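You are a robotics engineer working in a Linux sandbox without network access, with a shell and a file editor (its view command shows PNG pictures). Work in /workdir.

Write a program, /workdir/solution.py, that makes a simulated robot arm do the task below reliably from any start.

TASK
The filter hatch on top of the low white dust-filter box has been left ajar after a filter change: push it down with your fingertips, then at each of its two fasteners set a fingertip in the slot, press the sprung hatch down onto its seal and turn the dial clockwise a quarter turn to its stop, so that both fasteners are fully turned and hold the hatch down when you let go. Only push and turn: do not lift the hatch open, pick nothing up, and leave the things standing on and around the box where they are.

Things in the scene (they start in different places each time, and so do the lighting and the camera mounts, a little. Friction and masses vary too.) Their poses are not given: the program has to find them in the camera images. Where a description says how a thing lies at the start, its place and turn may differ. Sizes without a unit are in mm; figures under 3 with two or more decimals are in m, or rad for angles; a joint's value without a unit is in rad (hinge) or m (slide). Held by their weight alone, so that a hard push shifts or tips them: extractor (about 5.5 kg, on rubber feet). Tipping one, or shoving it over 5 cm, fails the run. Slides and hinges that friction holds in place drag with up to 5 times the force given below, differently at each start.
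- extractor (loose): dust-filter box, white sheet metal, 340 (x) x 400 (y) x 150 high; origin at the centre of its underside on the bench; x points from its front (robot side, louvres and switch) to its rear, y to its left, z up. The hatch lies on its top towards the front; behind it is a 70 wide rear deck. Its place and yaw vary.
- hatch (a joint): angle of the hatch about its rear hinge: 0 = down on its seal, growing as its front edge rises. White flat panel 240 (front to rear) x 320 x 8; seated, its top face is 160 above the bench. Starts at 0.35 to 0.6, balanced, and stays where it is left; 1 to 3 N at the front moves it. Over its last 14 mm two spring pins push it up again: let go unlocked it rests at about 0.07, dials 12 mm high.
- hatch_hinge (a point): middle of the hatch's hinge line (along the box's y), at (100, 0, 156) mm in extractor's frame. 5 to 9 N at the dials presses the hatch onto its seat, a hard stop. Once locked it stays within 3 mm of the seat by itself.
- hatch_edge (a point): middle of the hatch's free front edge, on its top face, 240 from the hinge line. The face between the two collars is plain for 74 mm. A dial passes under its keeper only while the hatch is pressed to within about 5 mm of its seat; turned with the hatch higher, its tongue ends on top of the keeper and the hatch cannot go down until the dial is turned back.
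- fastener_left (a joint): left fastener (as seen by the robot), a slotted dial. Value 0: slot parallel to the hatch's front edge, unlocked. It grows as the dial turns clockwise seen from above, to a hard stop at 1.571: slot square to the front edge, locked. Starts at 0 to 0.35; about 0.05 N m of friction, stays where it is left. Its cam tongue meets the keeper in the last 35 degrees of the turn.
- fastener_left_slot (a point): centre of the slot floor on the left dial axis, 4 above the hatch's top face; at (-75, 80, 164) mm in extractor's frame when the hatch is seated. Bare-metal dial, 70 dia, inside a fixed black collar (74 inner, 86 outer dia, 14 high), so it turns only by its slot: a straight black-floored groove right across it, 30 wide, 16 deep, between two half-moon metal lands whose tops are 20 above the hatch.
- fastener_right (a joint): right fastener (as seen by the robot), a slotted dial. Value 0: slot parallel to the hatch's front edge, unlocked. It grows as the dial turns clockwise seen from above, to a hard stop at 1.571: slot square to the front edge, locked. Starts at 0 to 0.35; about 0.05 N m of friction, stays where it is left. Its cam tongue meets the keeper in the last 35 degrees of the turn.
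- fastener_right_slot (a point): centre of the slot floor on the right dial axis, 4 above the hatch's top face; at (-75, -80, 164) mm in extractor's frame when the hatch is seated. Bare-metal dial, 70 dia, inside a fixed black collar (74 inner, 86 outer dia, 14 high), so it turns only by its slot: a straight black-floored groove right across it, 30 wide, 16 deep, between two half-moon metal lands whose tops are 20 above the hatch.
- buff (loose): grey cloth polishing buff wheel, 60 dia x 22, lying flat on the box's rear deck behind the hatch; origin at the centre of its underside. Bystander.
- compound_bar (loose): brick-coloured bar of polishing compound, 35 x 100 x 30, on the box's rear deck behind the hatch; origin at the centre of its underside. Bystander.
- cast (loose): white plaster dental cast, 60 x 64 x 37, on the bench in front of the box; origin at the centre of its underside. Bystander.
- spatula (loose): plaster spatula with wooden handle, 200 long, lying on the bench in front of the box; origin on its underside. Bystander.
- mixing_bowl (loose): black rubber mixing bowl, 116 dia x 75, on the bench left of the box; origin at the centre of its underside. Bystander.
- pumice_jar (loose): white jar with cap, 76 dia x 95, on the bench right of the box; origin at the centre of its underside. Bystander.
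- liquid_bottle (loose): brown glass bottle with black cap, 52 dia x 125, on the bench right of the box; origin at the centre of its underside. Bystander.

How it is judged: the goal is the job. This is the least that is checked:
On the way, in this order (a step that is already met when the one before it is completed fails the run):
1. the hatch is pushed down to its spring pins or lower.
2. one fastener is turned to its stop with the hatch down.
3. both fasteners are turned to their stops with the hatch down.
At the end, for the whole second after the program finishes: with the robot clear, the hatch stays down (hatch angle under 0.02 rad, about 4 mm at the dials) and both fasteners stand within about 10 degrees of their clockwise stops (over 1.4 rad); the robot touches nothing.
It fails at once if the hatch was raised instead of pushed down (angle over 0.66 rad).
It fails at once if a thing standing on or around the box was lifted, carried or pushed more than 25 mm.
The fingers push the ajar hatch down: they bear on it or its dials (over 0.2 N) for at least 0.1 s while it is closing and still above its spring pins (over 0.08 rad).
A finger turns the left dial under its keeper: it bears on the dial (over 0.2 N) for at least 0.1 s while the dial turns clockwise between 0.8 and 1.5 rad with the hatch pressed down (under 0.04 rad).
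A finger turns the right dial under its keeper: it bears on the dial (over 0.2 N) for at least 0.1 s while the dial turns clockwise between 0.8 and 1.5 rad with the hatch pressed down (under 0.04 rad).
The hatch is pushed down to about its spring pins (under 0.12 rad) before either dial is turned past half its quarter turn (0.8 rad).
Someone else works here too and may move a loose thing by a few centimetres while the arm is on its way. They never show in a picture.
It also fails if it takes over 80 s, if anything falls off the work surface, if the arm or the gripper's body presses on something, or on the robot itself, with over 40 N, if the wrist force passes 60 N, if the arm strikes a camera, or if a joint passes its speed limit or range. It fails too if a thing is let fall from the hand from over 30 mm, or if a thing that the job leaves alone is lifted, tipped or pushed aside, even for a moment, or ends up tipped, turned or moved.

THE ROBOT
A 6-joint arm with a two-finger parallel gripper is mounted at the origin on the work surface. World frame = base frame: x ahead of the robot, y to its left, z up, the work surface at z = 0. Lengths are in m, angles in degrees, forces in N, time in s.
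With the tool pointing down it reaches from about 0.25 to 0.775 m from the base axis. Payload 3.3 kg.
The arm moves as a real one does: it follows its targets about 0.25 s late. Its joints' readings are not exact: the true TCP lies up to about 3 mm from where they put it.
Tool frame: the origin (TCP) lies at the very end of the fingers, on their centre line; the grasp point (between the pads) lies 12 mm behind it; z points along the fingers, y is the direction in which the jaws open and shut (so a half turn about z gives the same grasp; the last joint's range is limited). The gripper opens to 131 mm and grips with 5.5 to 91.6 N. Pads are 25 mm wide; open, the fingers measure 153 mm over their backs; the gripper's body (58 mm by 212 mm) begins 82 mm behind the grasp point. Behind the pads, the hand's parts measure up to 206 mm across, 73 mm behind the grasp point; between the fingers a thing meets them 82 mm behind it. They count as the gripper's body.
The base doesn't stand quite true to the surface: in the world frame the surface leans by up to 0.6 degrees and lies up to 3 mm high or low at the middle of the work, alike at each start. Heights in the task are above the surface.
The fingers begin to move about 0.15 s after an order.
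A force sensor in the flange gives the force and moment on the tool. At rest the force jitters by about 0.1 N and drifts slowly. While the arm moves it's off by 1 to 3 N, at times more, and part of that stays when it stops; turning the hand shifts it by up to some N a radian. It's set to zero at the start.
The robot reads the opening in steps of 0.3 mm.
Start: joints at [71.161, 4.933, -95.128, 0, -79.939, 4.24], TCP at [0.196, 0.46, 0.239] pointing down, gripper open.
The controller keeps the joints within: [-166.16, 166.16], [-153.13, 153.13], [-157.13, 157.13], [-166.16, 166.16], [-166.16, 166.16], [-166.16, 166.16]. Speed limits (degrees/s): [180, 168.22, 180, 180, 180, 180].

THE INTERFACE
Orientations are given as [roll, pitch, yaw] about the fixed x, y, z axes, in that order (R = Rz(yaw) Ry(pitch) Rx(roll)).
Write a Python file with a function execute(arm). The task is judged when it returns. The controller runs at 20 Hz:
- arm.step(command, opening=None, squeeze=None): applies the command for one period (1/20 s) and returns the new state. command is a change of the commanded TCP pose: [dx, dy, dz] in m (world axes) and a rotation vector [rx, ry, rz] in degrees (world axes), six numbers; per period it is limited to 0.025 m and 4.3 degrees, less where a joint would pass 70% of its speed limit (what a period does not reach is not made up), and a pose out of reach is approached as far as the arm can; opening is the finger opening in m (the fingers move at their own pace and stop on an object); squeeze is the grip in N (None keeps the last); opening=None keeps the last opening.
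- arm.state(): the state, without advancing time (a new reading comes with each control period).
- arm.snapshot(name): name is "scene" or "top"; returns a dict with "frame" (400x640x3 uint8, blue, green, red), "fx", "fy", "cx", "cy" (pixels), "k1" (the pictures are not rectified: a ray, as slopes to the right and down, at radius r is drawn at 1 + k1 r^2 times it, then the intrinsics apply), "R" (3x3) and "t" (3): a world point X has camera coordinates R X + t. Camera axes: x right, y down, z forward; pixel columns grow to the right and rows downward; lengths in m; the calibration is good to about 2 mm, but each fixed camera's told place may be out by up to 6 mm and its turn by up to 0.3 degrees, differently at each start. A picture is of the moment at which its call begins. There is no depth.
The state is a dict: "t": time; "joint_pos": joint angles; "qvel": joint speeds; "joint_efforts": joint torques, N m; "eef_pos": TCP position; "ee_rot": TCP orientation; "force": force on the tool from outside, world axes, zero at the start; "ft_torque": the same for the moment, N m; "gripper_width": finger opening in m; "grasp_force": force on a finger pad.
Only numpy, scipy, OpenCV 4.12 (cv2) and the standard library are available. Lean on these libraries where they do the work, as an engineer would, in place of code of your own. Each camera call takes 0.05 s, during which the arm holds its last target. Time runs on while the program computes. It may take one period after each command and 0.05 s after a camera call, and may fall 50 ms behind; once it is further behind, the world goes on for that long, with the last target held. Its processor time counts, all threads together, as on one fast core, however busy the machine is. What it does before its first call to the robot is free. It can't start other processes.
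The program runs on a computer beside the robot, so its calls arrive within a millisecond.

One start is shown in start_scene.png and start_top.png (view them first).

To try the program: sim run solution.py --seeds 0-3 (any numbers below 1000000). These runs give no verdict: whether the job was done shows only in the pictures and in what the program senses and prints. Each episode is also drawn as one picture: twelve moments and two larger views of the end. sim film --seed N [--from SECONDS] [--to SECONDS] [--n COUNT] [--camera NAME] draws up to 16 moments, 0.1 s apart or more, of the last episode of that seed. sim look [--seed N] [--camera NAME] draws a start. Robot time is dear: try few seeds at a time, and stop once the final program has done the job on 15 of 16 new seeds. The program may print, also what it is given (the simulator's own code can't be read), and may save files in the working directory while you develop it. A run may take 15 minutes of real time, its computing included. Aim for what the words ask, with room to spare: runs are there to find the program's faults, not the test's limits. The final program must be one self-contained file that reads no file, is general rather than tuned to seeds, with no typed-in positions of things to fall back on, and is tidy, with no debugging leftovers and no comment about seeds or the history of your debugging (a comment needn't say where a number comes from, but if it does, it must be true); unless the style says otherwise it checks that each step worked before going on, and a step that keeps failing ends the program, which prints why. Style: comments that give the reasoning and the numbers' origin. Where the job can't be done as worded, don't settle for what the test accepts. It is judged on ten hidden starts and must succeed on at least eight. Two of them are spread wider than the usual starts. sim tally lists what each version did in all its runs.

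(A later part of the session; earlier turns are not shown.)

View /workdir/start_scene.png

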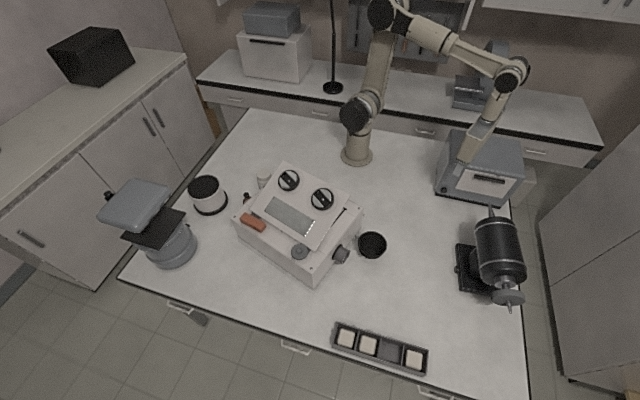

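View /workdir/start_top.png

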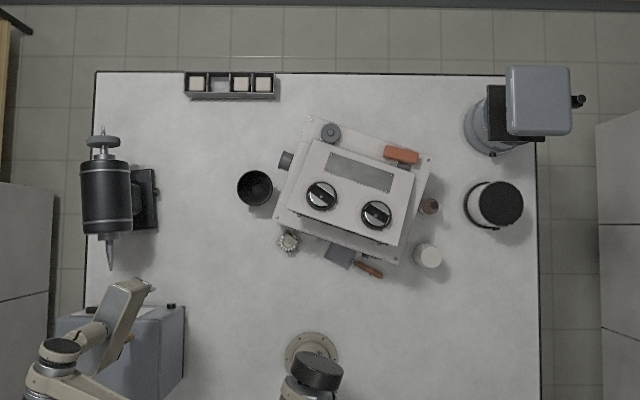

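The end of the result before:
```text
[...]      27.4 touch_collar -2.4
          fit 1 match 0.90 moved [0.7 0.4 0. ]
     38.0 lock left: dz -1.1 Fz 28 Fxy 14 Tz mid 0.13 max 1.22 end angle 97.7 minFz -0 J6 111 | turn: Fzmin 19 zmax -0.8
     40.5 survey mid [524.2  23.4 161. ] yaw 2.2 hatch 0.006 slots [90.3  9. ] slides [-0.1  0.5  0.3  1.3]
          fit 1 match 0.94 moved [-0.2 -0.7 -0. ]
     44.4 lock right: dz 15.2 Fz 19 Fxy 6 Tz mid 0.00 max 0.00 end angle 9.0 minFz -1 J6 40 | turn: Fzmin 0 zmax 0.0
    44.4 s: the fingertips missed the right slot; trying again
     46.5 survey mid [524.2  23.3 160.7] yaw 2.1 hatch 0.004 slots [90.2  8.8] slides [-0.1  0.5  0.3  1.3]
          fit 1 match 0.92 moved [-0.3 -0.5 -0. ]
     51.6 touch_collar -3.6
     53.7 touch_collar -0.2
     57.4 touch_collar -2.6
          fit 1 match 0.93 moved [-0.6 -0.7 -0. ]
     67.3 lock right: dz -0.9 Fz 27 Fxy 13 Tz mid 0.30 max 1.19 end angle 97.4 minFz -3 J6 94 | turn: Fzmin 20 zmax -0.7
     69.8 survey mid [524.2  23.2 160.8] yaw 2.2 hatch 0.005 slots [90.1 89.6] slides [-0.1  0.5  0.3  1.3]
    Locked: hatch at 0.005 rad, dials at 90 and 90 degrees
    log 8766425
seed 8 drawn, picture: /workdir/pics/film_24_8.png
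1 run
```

```bash
cd /workdir; sed -n '1,60p;215,520p' solution.py; awk 'length>110' solution.py; python3 -m pyflakes solution.py
```

```text
"""Push the dust-filter hatch shut and lock its two quarter-turn fasteners.

1. Both cameras find the two black collars, which give the box's pose and the hatch's angle.
2. The shut fingertips push the hatch down between the collars, as far as its seat.
3. The cameras may be a centimetre out and the fingers have only 2.5 mm to spare each side in a
   slot, so the fingertips touch the collars to measure that error.
4. At each dial the fingertips go into the slot, spread along it like a screwdriver's blade, press
   the hatch onto its seat and turn until the wrist feels the stop.
5. With the arm clear, the cameras confirm each turn and that the hatch stays down.

Units are m, N, s and rad.
"""
from dataclasses import dataclass, replace
from itertools import combinations

import cv2
import numpy as np
from scipy.ndimage import map_coordinates
from scipy.optimize import least_squares
from scipy.spatial.transform import Rotation

# Geometry, from the task description.
HINGE = np.array([0.100, 0.0, 0.156])   # in the box's frame
FACE = 0.004                            # hatch's top face above the hinge line (160 - 156)
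DIAL_X = -0.175                         # dial axes from the hinge line (-75 - 100)
DIAL_Y = {"left": 0.080, "right": -0.080}
COLLAR_R, COLLAR_H = 0.043, 0.014
DIAL_R, LAND_H, FLOOR_H = 0.035, 0.020, 0.004
SLOT_W = 0.030
AJAR = 0.475                            # middle of the hatch's starting range, 0.35 to 0.6
ON_PINS = 0.07                          # hatch angle when it rests unlocked on its spring pins
STOP = np.pi / 2                        # dial angle at its clockwise stop
DT = 0.05                               # control period
UP = np.array([0.0, 0.0, 1.0])

TIP_T, TIP_W = 0.015, 0.023    # thickness and width of the shut fingertips, as they feel against the collars
SPREAD = 0.036          # opening in a slot: the tips' corners then turn on a 28 mm radius, the collar's is 37
PLAY = np.radians(6)    # the spread tips (51 x 25 mm) turn this far in the 30 mm slot before they bear
LEVER = 0.22            # fingertips below the force sensor: moment over force, as measured at a collar
TRAVEL_Z = 0.36         # the ajar hatch and its dials reach up to 0.30
HOVER = 0.07            # above the hatch's middle; its front edge is up to 37 mm higher than that
PRESS = 12.0            # on top of the hinge's drag; the spring pins take 9 N at most
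STOP_TORQUE = 0.9       # N m; the dial drags with up to 0.25, and the tips' grip on its floor adds to that
LOCKED = STOP - np.radians(5)    # half the task's margin; the pictures give a slot to 1 or 2 degrees
HELD = 0.02             # the task's limit for a hatch that stays down
TRIES = 3


class Failure(Exception):
    """A step did not work; the message says why."""


def rot(axis, angle):
    return Rotation.from_euler(axis, angle).as_matrix()


def wrap(angle, period=2 * np.pi):
    return (angle + period / 2) % period - period / 2


            centred = Box(0.0, 0.0, 0.0, angle).point([0, 0, COLLAR_H / 2])
            a, b = (top.at_height(pixel, centred[2]) for pixel in pair)
            if abs(np.linalg.norm(a - b) - (DIAL_Y["left"] - DIAL_Y["right"])) > 0.02:
                continue
            middle = (a + b) / 2
            yaw = bearing(a - b) + np.pi / 2
            if np.cos(yaw - bearing(middle)) < 0:    # the box's front faces the robot
                yaw += np.pi
            origin = middle - rot("z", yaw) @ centred
            guesses.append(Box(origin[0], origin[1], wrap(yaw), angle))
    guesses.sort(key=lambda guess: -sum(best_slide(view, guess, 5)[1] for view in views))
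    for guess in guesses[:4]:
        box, slides, matched = fit_box(views, guess, hatch_sigma, known_slides)
        if matched > 0.7:
            return box, slides
    raise Failure("the two dial collars are not to be found in the pictures")


def slot_angle(views, slides, box, side):
    """The dial's angle: the turn at which the land tops are brightest against the slot between them."""
    angles = np.radians(np.arange(-45.0, 135.0))
    along = np.linspace(-0.023, 0.023, 17)    # short of the 32 mm half-length of a land's straight edge
    score = np.zeros(len(angles))
    for view, slide in zip(views, slides):
        def brightness(across):
            u, v = (g.ravel() for g in np.meshgrid(along, np.r_[across, -across]))
            sin, cos = np.sin(angles)[:, None], np.cos(angles)[:, None]
            local = np.stack([u * sin + v * cos, DIAL_Y[side] + u * cos - v * sin,
                              np.full((len(angles), len(u)), LAND_H)], axis=-1)
            # The logarithm keeps a glint from outweighing the rest.
            return np.log(view.sample(view.project(box.point(local)) + slide) + 20).mean(axis=1)
        margins = np.array([0.001, 0.003, 0.005, 0.007])
        score += brightness(SLOT_W / 2 + margins) - brightness(SLOT_W / 2 - margins)
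    # The peak is flat-topped, so take the centroid of its top fifth.
    weight = np.maximum(score - 0.8 * score.max(), 0)
    return float(weight @ angles / weight.sum())


# ---------------------------------------------------------------- motion

class Hand:
    """The gripper, pointing straight down. Keeps the commanded position and (unwrapped) yaw."""

    def __init__(self, arm):
        self.arm = arm
        self.state = arm.state()
        self.target = np.array(self.state["eef_pos"], float)
        self.target_yaw = np.radians(self.state["ee_rot"][2])
        self.opening = 0.0

    @property
    def position(self):
        return np.array(self.state["eef_pos"])

    @property
    def yaw(self):
        return self.target_yaw + wrap(np.radians(self.state["ee_rot"][2]) - self.target_yaw)

    @property
    def wrench(self):
        return np.r_[self.state["force"], self.state["ft_torque"]]

    def step(self, position=None, yaw=None):
        shift = np.zeros(3) if position is None else position - self.target
        turn = 0.0 if yaw is None else yaw - self.target_yaw
        self.state = self.arm.step([*shift, 0.0, 0.0, np.degrees(turn)], opening=self.opening, squeeze=30.0)
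        self.target = self.target + shift
        self.target_yaw += turn

    def rest(self, seconds=0.5):
        """Let the arm catch up (it is 0.25 s late). Returns the wrench at rest, to serve as the next
        zero: the sensor's own zero shifts by several N with every move."""
        readings = []
        for _ in range(round(seconds / DT)):
            self.step()
            readings.append(self.wrench)
        return np.mean(readings[-4:], axis=0)

    def move(self, position, yaw=None, speed=0.25, limit=20.0):
        """Straight move with a soft start and end, given up if the force changes by more than `limit`."""
        start, start_yaw, zero = self.target, self.target_yaw, self.wrench
        turn = 0.0 if yaw is None else yaw - start_yaw
        distance = np.linalg.norm(position - start)
        wrist_turn = wrap(bearing(position) - bearing(start)) - turn    # it also undoes the base's swing
        # What a period does not reach is lost. The peak rate is 1.5 times the mean, so these stay under
        # the 86 degrees/s of a command and the 126 of a joint; the root allows 1.5 m/s^2.
        seconds = max(distance / speed, abs(turn) / np.radians(50), abs(wrist_turn) / np.radians(65),
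                      2 * np.sqrt(distance), DT)
        for u in np.linspace(0, 1, int(np.ceil(seconds / DT)) + 1)[1:]:
            share = u * u * (3 - 2 * u)
            self.step(start + share * (position - start), start_yaw + share * turn)
            if np.linalg.norm((self.wrench - zero)[:3]) > limit:
                self.step(self.position)    # call back the target, which is well ahead of the arm
                raise Failure("the hand ran into something")

    def feel(self, direction, distance, force, zero, speed=0.008):
        """Creep along `direction` until `force` resists. Returns the position there, or None.

        The arm is stiff and late: at 8 mm/s the force rises by some 7 N more after the stop.
        """
        for _ in range(int(distance / (speed * DT))):
            self.step(self.target + direction * speed * DT)
            if -(self.wrench - zero)[:3] @ direction > force:
                return self.position
        return None

    def rise(self, z):
        """Straight up to the height z. Letting go of a press changes the force, so there is no guard."""
        if self.target[2] < z:
            self.move(np.r_[self.target[:2], z], limit=np.inf)


# ---------------------------------------------------------------- the job

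class Job:
    def __init__(self, arm):
        self.arm = arm
        self.hand = Hand(arm)
        self.box = None             # as the cameras see it
        self.slides = None          # the pictures' slides that go with it
        self.slots = {}             # dial angles
        self.error = np.zeros(3)    # where the arm finds the hatch, less where the cameras see it
        self.drag = 0.0             # force that the hinge's friction takes
        self.resting = None         # hatch angle after the push, by touch
        self.fresh = False          # whether the last survey still holds
        self.centred = False        # whether the error's horizontal part has been measured

    # -- looking

    def view(self, camera, frames=3):
        return View([self.arm.snapshot(camera) for _ in range(frames)])

    def square_yaw(self):
        """Hand yaw with the jaws along the hatch's front edge.

        Of the two, a half turn apart, take the one that centres the last joint's travel: it turns by
        about 100 degrees at a dial, and stands at about the bearing less the yaw.
        """
        centred = bearing(self.box.middle()) + np.radians(55)
        return centred + wrap(self.box.yaw - centred, np.pi)

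    def stand_clear(self):
        """Lift off the hatch and stand 35 degrees to its left at mid reach, out of both cameras' way."""
        if self.box is None:
            return
        middle = self.box.middle()
        self.hand.rise(middle[2] + HOVER)
        aside = rot("z", bearing(middle) + np.radians(35)) @ [0.5, 0.0, TRAVEL_Z]
        self.hand.move(aside, self.square_yaw(), speed=0.3)
        self.hand.rest(0.2)

    def survey(self):
        """With the arm clear, find the box and read the hatch and both dials."""
        self.stand_clear()
        views = [self.view("top"), self.view("scene")]
        if self.resting is None:
            # A push that was broken off may have left the hatch anywhere.
            hatch, sigma = (AJAR, 0.15) if self.box is None else (0.3, 0.3)
            self.box, self.slides = find_box(views, hatch, sigma, self.box)
        elif self.slides is None:
            # The hatch's height is known by touch, and that pins down the slides for good.
            self.box, self.slides = find_box(views, self.resting, 0.001, self.box)
        else:
            # With the slides held, the two cameras measure the hatch's height to about a millimetre.
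            self.box, _ = find_box(views, self.resting / 2, 0.05, self.box, self.slides)
        self.slots = {side: slot_angle(views, self.slides, self.box, side) for side in DIAL_Y}
        self.fresh = True

    def hover(self, local, yaw):
        """Go above a spot on the hatch and make sure that nobody has moved the box meanwhile.

        The arm now hides the dials from the top camera, but the scene camera sees under the hand.
        """
        self.hand.move(self.spot(local) + HOVER * UP, yaw, speed=0.3)
        self.hand.rest(0.3)
        now, _, matched = fit_box([self.view("scene", 2)], self.box, 0.001, self.slides[1:])
        moved = max(np.linalg.norm(now.point([0, y, 0]) - self.box.point([0, y, 0])) for y in DIAL_Y.values())
        if matched < 0.45 or moved > 0.003:
            raise Failure("the box is no longer where it was seen")

    def spot(self, local, hatch=None):
        """The arm's position for a point in the hatch frame, at the hatch's present angle or another."""
        return (self.box if hatch is None else replace(self.box, hatch=hatch)).point(local) + self.error

    # -- pushing the hatch down

    def close_hatch(self):
        hand, middle = self.hand, np.zeros(3)
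        hand.opening = 0.0
        hand.rise(TRAVEL_Z)
        self.hover(middle, self.square_yaw())
        zero = hand.rest(0.2)

        # Follow the arc of the hatch's middle at 45 mm/s. It starts 0.15 rad early, as the angle seen
        # may be 0.06 out and the pads' front edge touches first. It ends at 0.12 rad, 21 mm above the
        # seat, so that even tips that had landed on a dial would meet the hard stop slowly.
        first = max(self.box.hatch, ON_PINS) + 0.15
        hand.move(self.spot(middle, first))
        forces = []
        for angle in np.arange(first, 0.12, -0.045 * DT / abs(DIAL_X)):
            hand.step(self.spot(middle, angle))
            forces.append((hand.wrench - zero)[2])
            if forces[-1] > 30.0:    # five times 3 N at the front edge is 21 N here
                hand.step(hand.position)
                raise Failure("the hatch does not give way")
        self.drag = float(np.clip(np.median(forces[-8:]), 0.0, 21.0))

        # On to the seat, whose height then serves as the datum.
        seat = self.spot(middle, 0.0)
        direction = (seat - hand.target) / np.linalg.norm(seat - hand.target)
        seated = hand.feel(direction, hand.target[2] - seat[2] + 0.014, self.drag + PRESS, zero, speed=0.010)
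        # Bench and arm are each up to 3 mm out in height; a collar would be 14 mm.
        if seated is None or abs(seated[2] - seat[2]) > 0.009:
            raise Failure("the hatch's seat was not felt at its height")

        # Let go, and feel how far the pins have lifted the hatch again.
        hand.rise(seated[2] + 0.019)
        touched = hand.feel(-UP, 0.024, 3.0, hand.rest(0.7))
        if touched is None or touched[2] - seated[2] > 0.017:
            raise Failure("the hatch does not rest on its pins")
        self.error[2] = seated[2] - seat[2]
        self.resting = max(touched[2] - seated[2], 0.0) / abs(DIAL_X)
        self.box, self.slides, self.fresh = replace(self.box, hatch=self.resting), None, False

    # -- measuring the cameras' error

    def touch_collar(self, expected, direction, lead):
        """Feel for a collar from `lead` short of the expected position; returns how much further it lay."""
        hand = self.hand
        hand.move(expected - lead * direction, speed=0.1, limit=10.0)
        touched = hand.feel(direction, 2 * lead + 0.004, 3.0, hand.rest(0.5))
        if touched is None:
            raise Failure("a collar was not felt where it was seen")
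        hand.move(touched - 0.010 * direction, limit=np.inf)
        return (touched - expected) @ direction

    def centre_by_touch(self):
        """Touch both collars' inner sides and then one's front, with the tips at half their height."""
        hand, height = self.hand, COLLAR_H / 2
        rear, left = rot("z", self.box.yaw)[:, :2].T
        hand.opening = 0.0
        self.error[:2] = 0.0
        self.hover(np.zeros(3), self.square_yaw())
        hand.move(self.spot([0, 0, height]), speed=0.1, limit=10.0)

        inner = DIAL_Y["left"] - COLLAR_R - TIP_T / 2
        self.error -= left * self.touch_collar(self.spot([0, -inner, height]), -left, 0.014)
        slack = self.touch_collar(self.spot([0, inner, height]), left, 0.005)
        if abs(slack) > 0.004:
            raise Failure(f"the gap between the collars feels {1000 * slack:+.0f} mm off its width")
        self.error += left * slack / 2    # the mean of both sides is free of the tips' thickness and flex

        front = -COLLAR_R - TIP_W / 2
        hand.move(self.spot([front - 0.014, inner - 0.010, height]), speed=0.12, limit=10.0)
        self.error += rear * self.touch_collar(self.spot([front, DIAL_Y["left"], height]), rear, 0.014)
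        hand.rise(self.box.middle()[2] + HOVER / 2)    # above the dials' lands
        self.centred = True

    # -- turning a dial

    def lock(self, side):
        hand, square = self.hand, self.square_yaw()
        floor = np.array([0.0, DIAL_Y[side], FLOOR_H])
        hand.opening = SPREAD
        self.hover(floor, square - self.slots[side])
        if abs(hand.state["gripper_width"] - SPREAD) > 0.003:
            raise Failure("the fingers did not spread")

        # Come in along the dial's axis, which leans by 4 degrees while the hatch is on its pins.
        seat, axis = self.spot(floor, 0.0), self.box.axes()[:, 2]
        lift = self.spot(floor)[2] - seat[2]
        hand.move(seat + axis * (lift + LAND_H - FLOOR_H + 0.005), speed=0.1, limit=10.0)
        zero = hand.rest(0.5)
        force = self.drag + PRESS
        if hand.feel(-axis, hand.target[2] - seat[2] - 0.004, force, zero, speed=0.015) is not None:
            hand.step(hand.position)
            raise Failure(f"the fingertips missed the {side} slot")
        pressed = hand.feel(-axis, 0.011, force, zero, speed=0.005)
        hand.rest(0.2)
        # The tongue passes under its keeper up to 5 mm above the seat.
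        if pressed is None or abs(hand.position[2] - seat[2]) > 0.003:
            raise Failure(f"the hatch did not go down to its seat at the {side} dial")

        try:
            self.turn_to_stop(square, zero)
        finally:
            self.leave_slot(zero)

    def turn_to_stop(self, square, zero):
        """Turn briskly to near the stop, then creep on until the wrist feels it."""
        hand = self.hand
        centre, give = hand.target, np.zeros(3)
        while True:
            load = hand.wrench - zero
            turned = square - hand.target_yaw
            if load[5] > STOP_TORQUE:
                if square - hand.yaw < LOCKED:
                    raise Failure(f"the dial jammed at {np.degrees(square - hand.yaw):.0f} degrees")
                return
            if turned > STOP + PLAY + np.radians(12):
                raise Failure("no stop was felt at the dial")
            if np.linalg.norm(load[:3]) > 45.0:
                raise Failure("the fingertips bind in the slot")
            # Tips that are a little off the dial's axis get dragged sideways, and the press creeps up.
            # Give way to both by 0.3 mm/s per N, slow enough for an arm that is 0.25 s late. The side
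            # force is taken from the moment, whose zero shifts far less as the hand turns. Upwards
    """The slide (pixels) that lays the predicted outline on the clearest dark-to-light step, and its score."""
```

```bash
cd /workdir; python3 - <<'E'
s=open('solution.py').read()
def rep(a,b):
    global s
    assert s.count(a)==1,a
    s=s.replace(a,b)
rep("DIAL_R, LAND_H, FLOOR_H = 0.035, 0.020, 0.004","LAND_H, FLOOR_H = 0.020, 0.004          # above the hatch's face")
rep("lays the predicted outline on the clearest dark-to-light step, and its score.","lays the outline on the clearest dark-to-light step, and its score.")
rep('''        about 100 degrees at a dial, and stands at about the bearing less the yaw.
        """
        centred = bearing(self.box.middle()) + np.radians(55)
        return centred + wrap(self.box.yaw - centred, np.pi)
''','''        about 100 degrees at a dial, and stands at about the bearing less the yaw. Keep to that choice.
        """
        if self.square is None:
            self.square = bearing(self.box.middle()) + np.radians(55)
        self.square += wrap(self.box.yaw - self.square, np.pi)
        return self.square
''')
rep("        self.error = np.zeros(3) ","        self.square = None          # the hand yaw last chosen by square_yaw\n        self.error = np.zeros(3) ")
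open('solution.py','w').write(s)
E
sim run solution.py --seeds 100-107
```

```text
seed 100: ran (51.9 s, 0.05 s of it while the program computed)
  peaks (forces smoothed over 0.04 s; joint_speed as a share of its limit): {'wrist_N': 27.72, 'joint_speed': 0.28}
  printed:
    Locked: hatch at 0.005 rad, dials at 91 and 91 degrees
seed 101: ran (51.2 s)
  peaks (forces smoothed over 0.04 s; joint_speed as a share of its limit): {'wrist_N': 27.87, 'joint_speed': 0.31}
  printed:
    Locked: hatch at 0.004 rad, dials at 91 and 89 degrees
seed 102: ran (52.7 s)
  peaks (forces smoothed over 0.04 s; joint_speed as a share of its limit): {'wrist_N': 28.79, 'joint_speed': 0.28}
  printed:
    Locked: hatch at 0.004 rad, dials at 90 and 90 degrees
seed 103: ran (53.05 s)
  peaks (forces smoothed over 0.04 s; joint_speed as a share of its limit): {'wrist_N': 26.3, 'joint_speed': 0.3}
  printed:
    Locked: hatch at 0.002 rad, dials at 90 and 89 degrees
seed 104: ran (52.15 s, 0.05 s of it while the program computed)
  peaks (forces smoothed over 0.04 s; joint_speed as a share of its limit): {'wrist_N': 29.78, 'joint_speed': 0.29}
  printed:
    Locked: hatch at 0.001 rad, dials at 90 and 90 degrees
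seed 105: ran (51.79 s, 0.14 s of it while the program computed)
  peaks (forces smoothed over 0.04 s; joint_speed as a share of its limit): {'wrist_N': 26.61, 'joint_speed': 0.32}
  printed:
    Locked: hatch at 0.001 rad, dials at 90 and 89 degrees
seed 106: ran (53.83 s, 0.07 s of it while the program computed)
  peaks (forces smoothed over 0.04 s; joint_speed as a share of its limit): {'wrist_N': 28.44, 'joint_speed': 0.32}
  printed:
    Locked: hatch at 0.005 rad, dials at 90 and 90 degrees
seed 107: ran (51.1 s)
  peaks (forces smoothed over 0.04 s; joint_speed as a share of its limit): {'wrist_N': 24.63, 'joint_speed': 0.31}
  printed:
    Locked: hatch at 0.001 rad, dials at 90 and 90 degrees
seed 100 drawn, picture: /workdir/pics/film_32_100.png
seed 101 drawn, picture: /workdir/pics/film_32_101.png
seed 102 drawn, picture: /workdir/pics/film_32_102.png
seed 103 drawn, picture: /workdir/pics/film_32_103.png
seed 104 drawn, picture: /workdir/pics/film_32_104.png
seed 105 drawn, picture: /workdir/pics/film_32_105.png
seed 106 drawn, picture: /workdir/pics/film_32_106.png
seed 107 drawn, picture: /workdir/pics/film_32_107.png
8 run
```

```bash
cd /workdir; sim run solution.py --seeds 108-115 | grep -v "drawn\|printed"; sim tally; python3 - <<'E'
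import cv2,glob,numpy as np
T=[]
for k in range(100,116):
    f=glob.glob(f'pics/film_*_{k}.png')[0]; im=cv2.imread(f)[750:1040,150:450]
    im=cv2.resize(im,None,fx=1.4,fy=1.4); cv2.putText(im,str(k),(5,25),0,.8,(0,255,255),2); T.append(im)
cv2.imwrite('pics/ends.png',np.vstack([np.hstack(T[i:i+4]) for i in range(0,16,4)]))
E
```

View /workdir/pics/ends.png

```text
seed 108: ran (51.45 s)
  peaks (forces smoothed over 0.04 s; joint_speed as a share of its limit): {'wrist_N': 28.63, 'joint_speed': 0.32}
    Locked: hatch at 0.008 rad, dials at 89 and 90 degrees
seed 109: ran (51.7 s, 0.05 s of it while the program computed)
  peaks (forces smoothed over 0.04 s; joint_speed as a share of its limit): {'wrist_N': 29.2, 'joint_speed': 0.27}
    Locked: hatch at 0.005 rad, dials at 90 and 90 degrees
seed 110: ran (53.07 s, 0.07 s of it while the program computed)
  peaks (forces smoothed over 0.04 s; joint_speed as a share of its limit): {'wrist_N': 27.05, 'joint_speed': 0.3}
    Locked: hatch at 0.002 rad, dials at 90 and 90 degrees
seed 111: ran (52.6 s)
  peaks (forces smoothed over 0.04 s; joint_speed as a share of its limit): {'wrist_N': 27.36, 'joint_speed': 0.33}
    Locked: hatch at 0.006 rad, dials at 89 and 89 degrees
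seed 112: ran (51.17 s, 0.07 s of it while the program computed)
  peaks (forces smoothed over 0.04 s; joint_speed as a share of its limit): {'wrist_N': 29.14, 'joint_speed': 0.27}
    Locked: hatch at 0.006 rad, dials at 90 and 90 degrees
seed 113: ran (51.4 s)
  peaks (forces smoothed over 0.04 s; joint_speed as a share of its limit): {'wrist_N': 26.26, 'joint_speed': 0.33}
    Locked: hatch at -0.001 rad, dials at 91 and 90 degrees
seed 114: ran (52.77 s, 0.07 s of it while the program computed)
  peaks (forces smoothed over 0.04 s; joint_speed as a share of its limit): {'wrist_N': 25.68, 'joint_speed': 0.34}
    Locked: hatch at 0.010 rad, dials at 90 and 90 degrees
seed 115: ran (51.8 s, 0.05 s of it while the program computed)
  peaks (forces smoothed over 0.04 s; joint_speed as a share of its limit): {'wrist_N': 25.02, 'joint_speed': 0.31}
    Locked: hatch at 0.004 rad, dials at 91 and 90 degrees
8 run
version 1, dev/grab.py: 2 runs, on seeds 0-1; peak wrist force 0 N, highest fall 0 mm, largest shift of a thing to be left alone 0 mm
version 2, dev/grab.py: 10 runs, on seeds 2-11; peak wrist force 0 N, highest fall 0 mm, largest shift of a thing to be left alone 0 mm
version 3, dev/exp.py: 1 runs, on seeds 0; peak wrist force 24 N, highest fall 0 mm, largest shift of a thing to be left alone 0 mm
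version 4, dev/traced.py: 1 runs, on seeds 0; peak wrist force 40 N, highest fall 0 mm, largest shift of a thing to be left alone 0 mm
version 5, dev/traced.py: 4 runs, on seeds 0-3; peak wrist force 36 N, highest fall 0 mm, largest shift of a thing to be left alone 0 mm
version 6, dev/traced.py: 4 runs, on seeds 4-7; peak wrist force 33 N, highest fall 0 mm, largest shift of a thing to be left alone 0 mm
version 7, dev/rear.py: 1 runs, on seeds 7; peak wrist force 17 N, highest fall 0 mm, largest shift of a thing to be left alone 0 mm
version 8, dev/inj.py: 1 runs, on seeds 8; peak wrist force 28 N, highest fall 0 mm, largest shift of a thing to be left alone 0 mm
version 9, solution.py as it stands: 16 runs, on seeds 100-115; peak wrist force 30 N, highest fall 0 mm, largest shift of a thing to be left alone 0 mm
```

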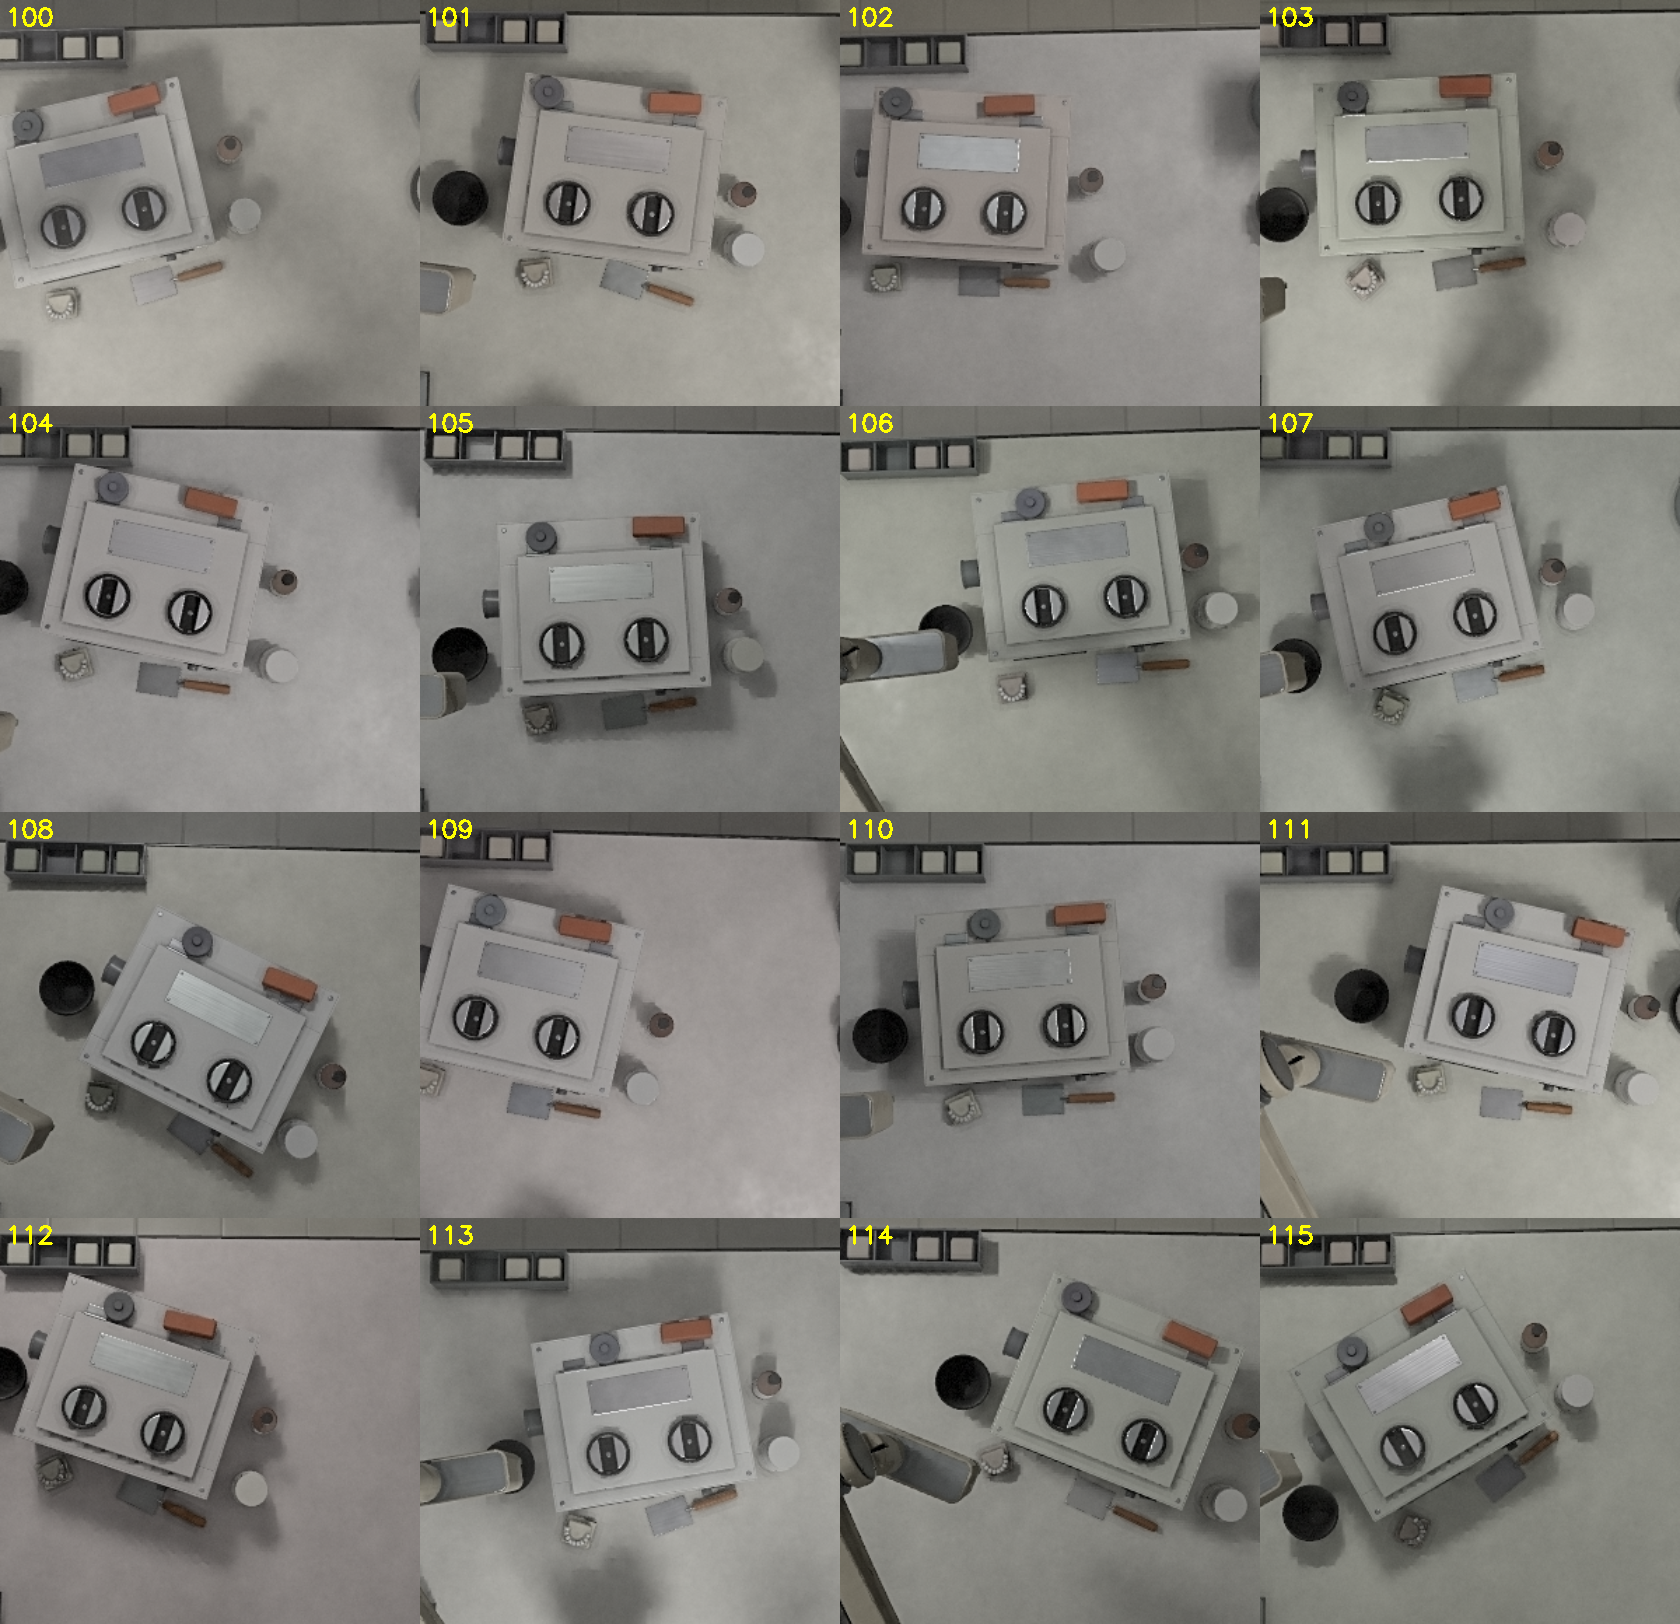

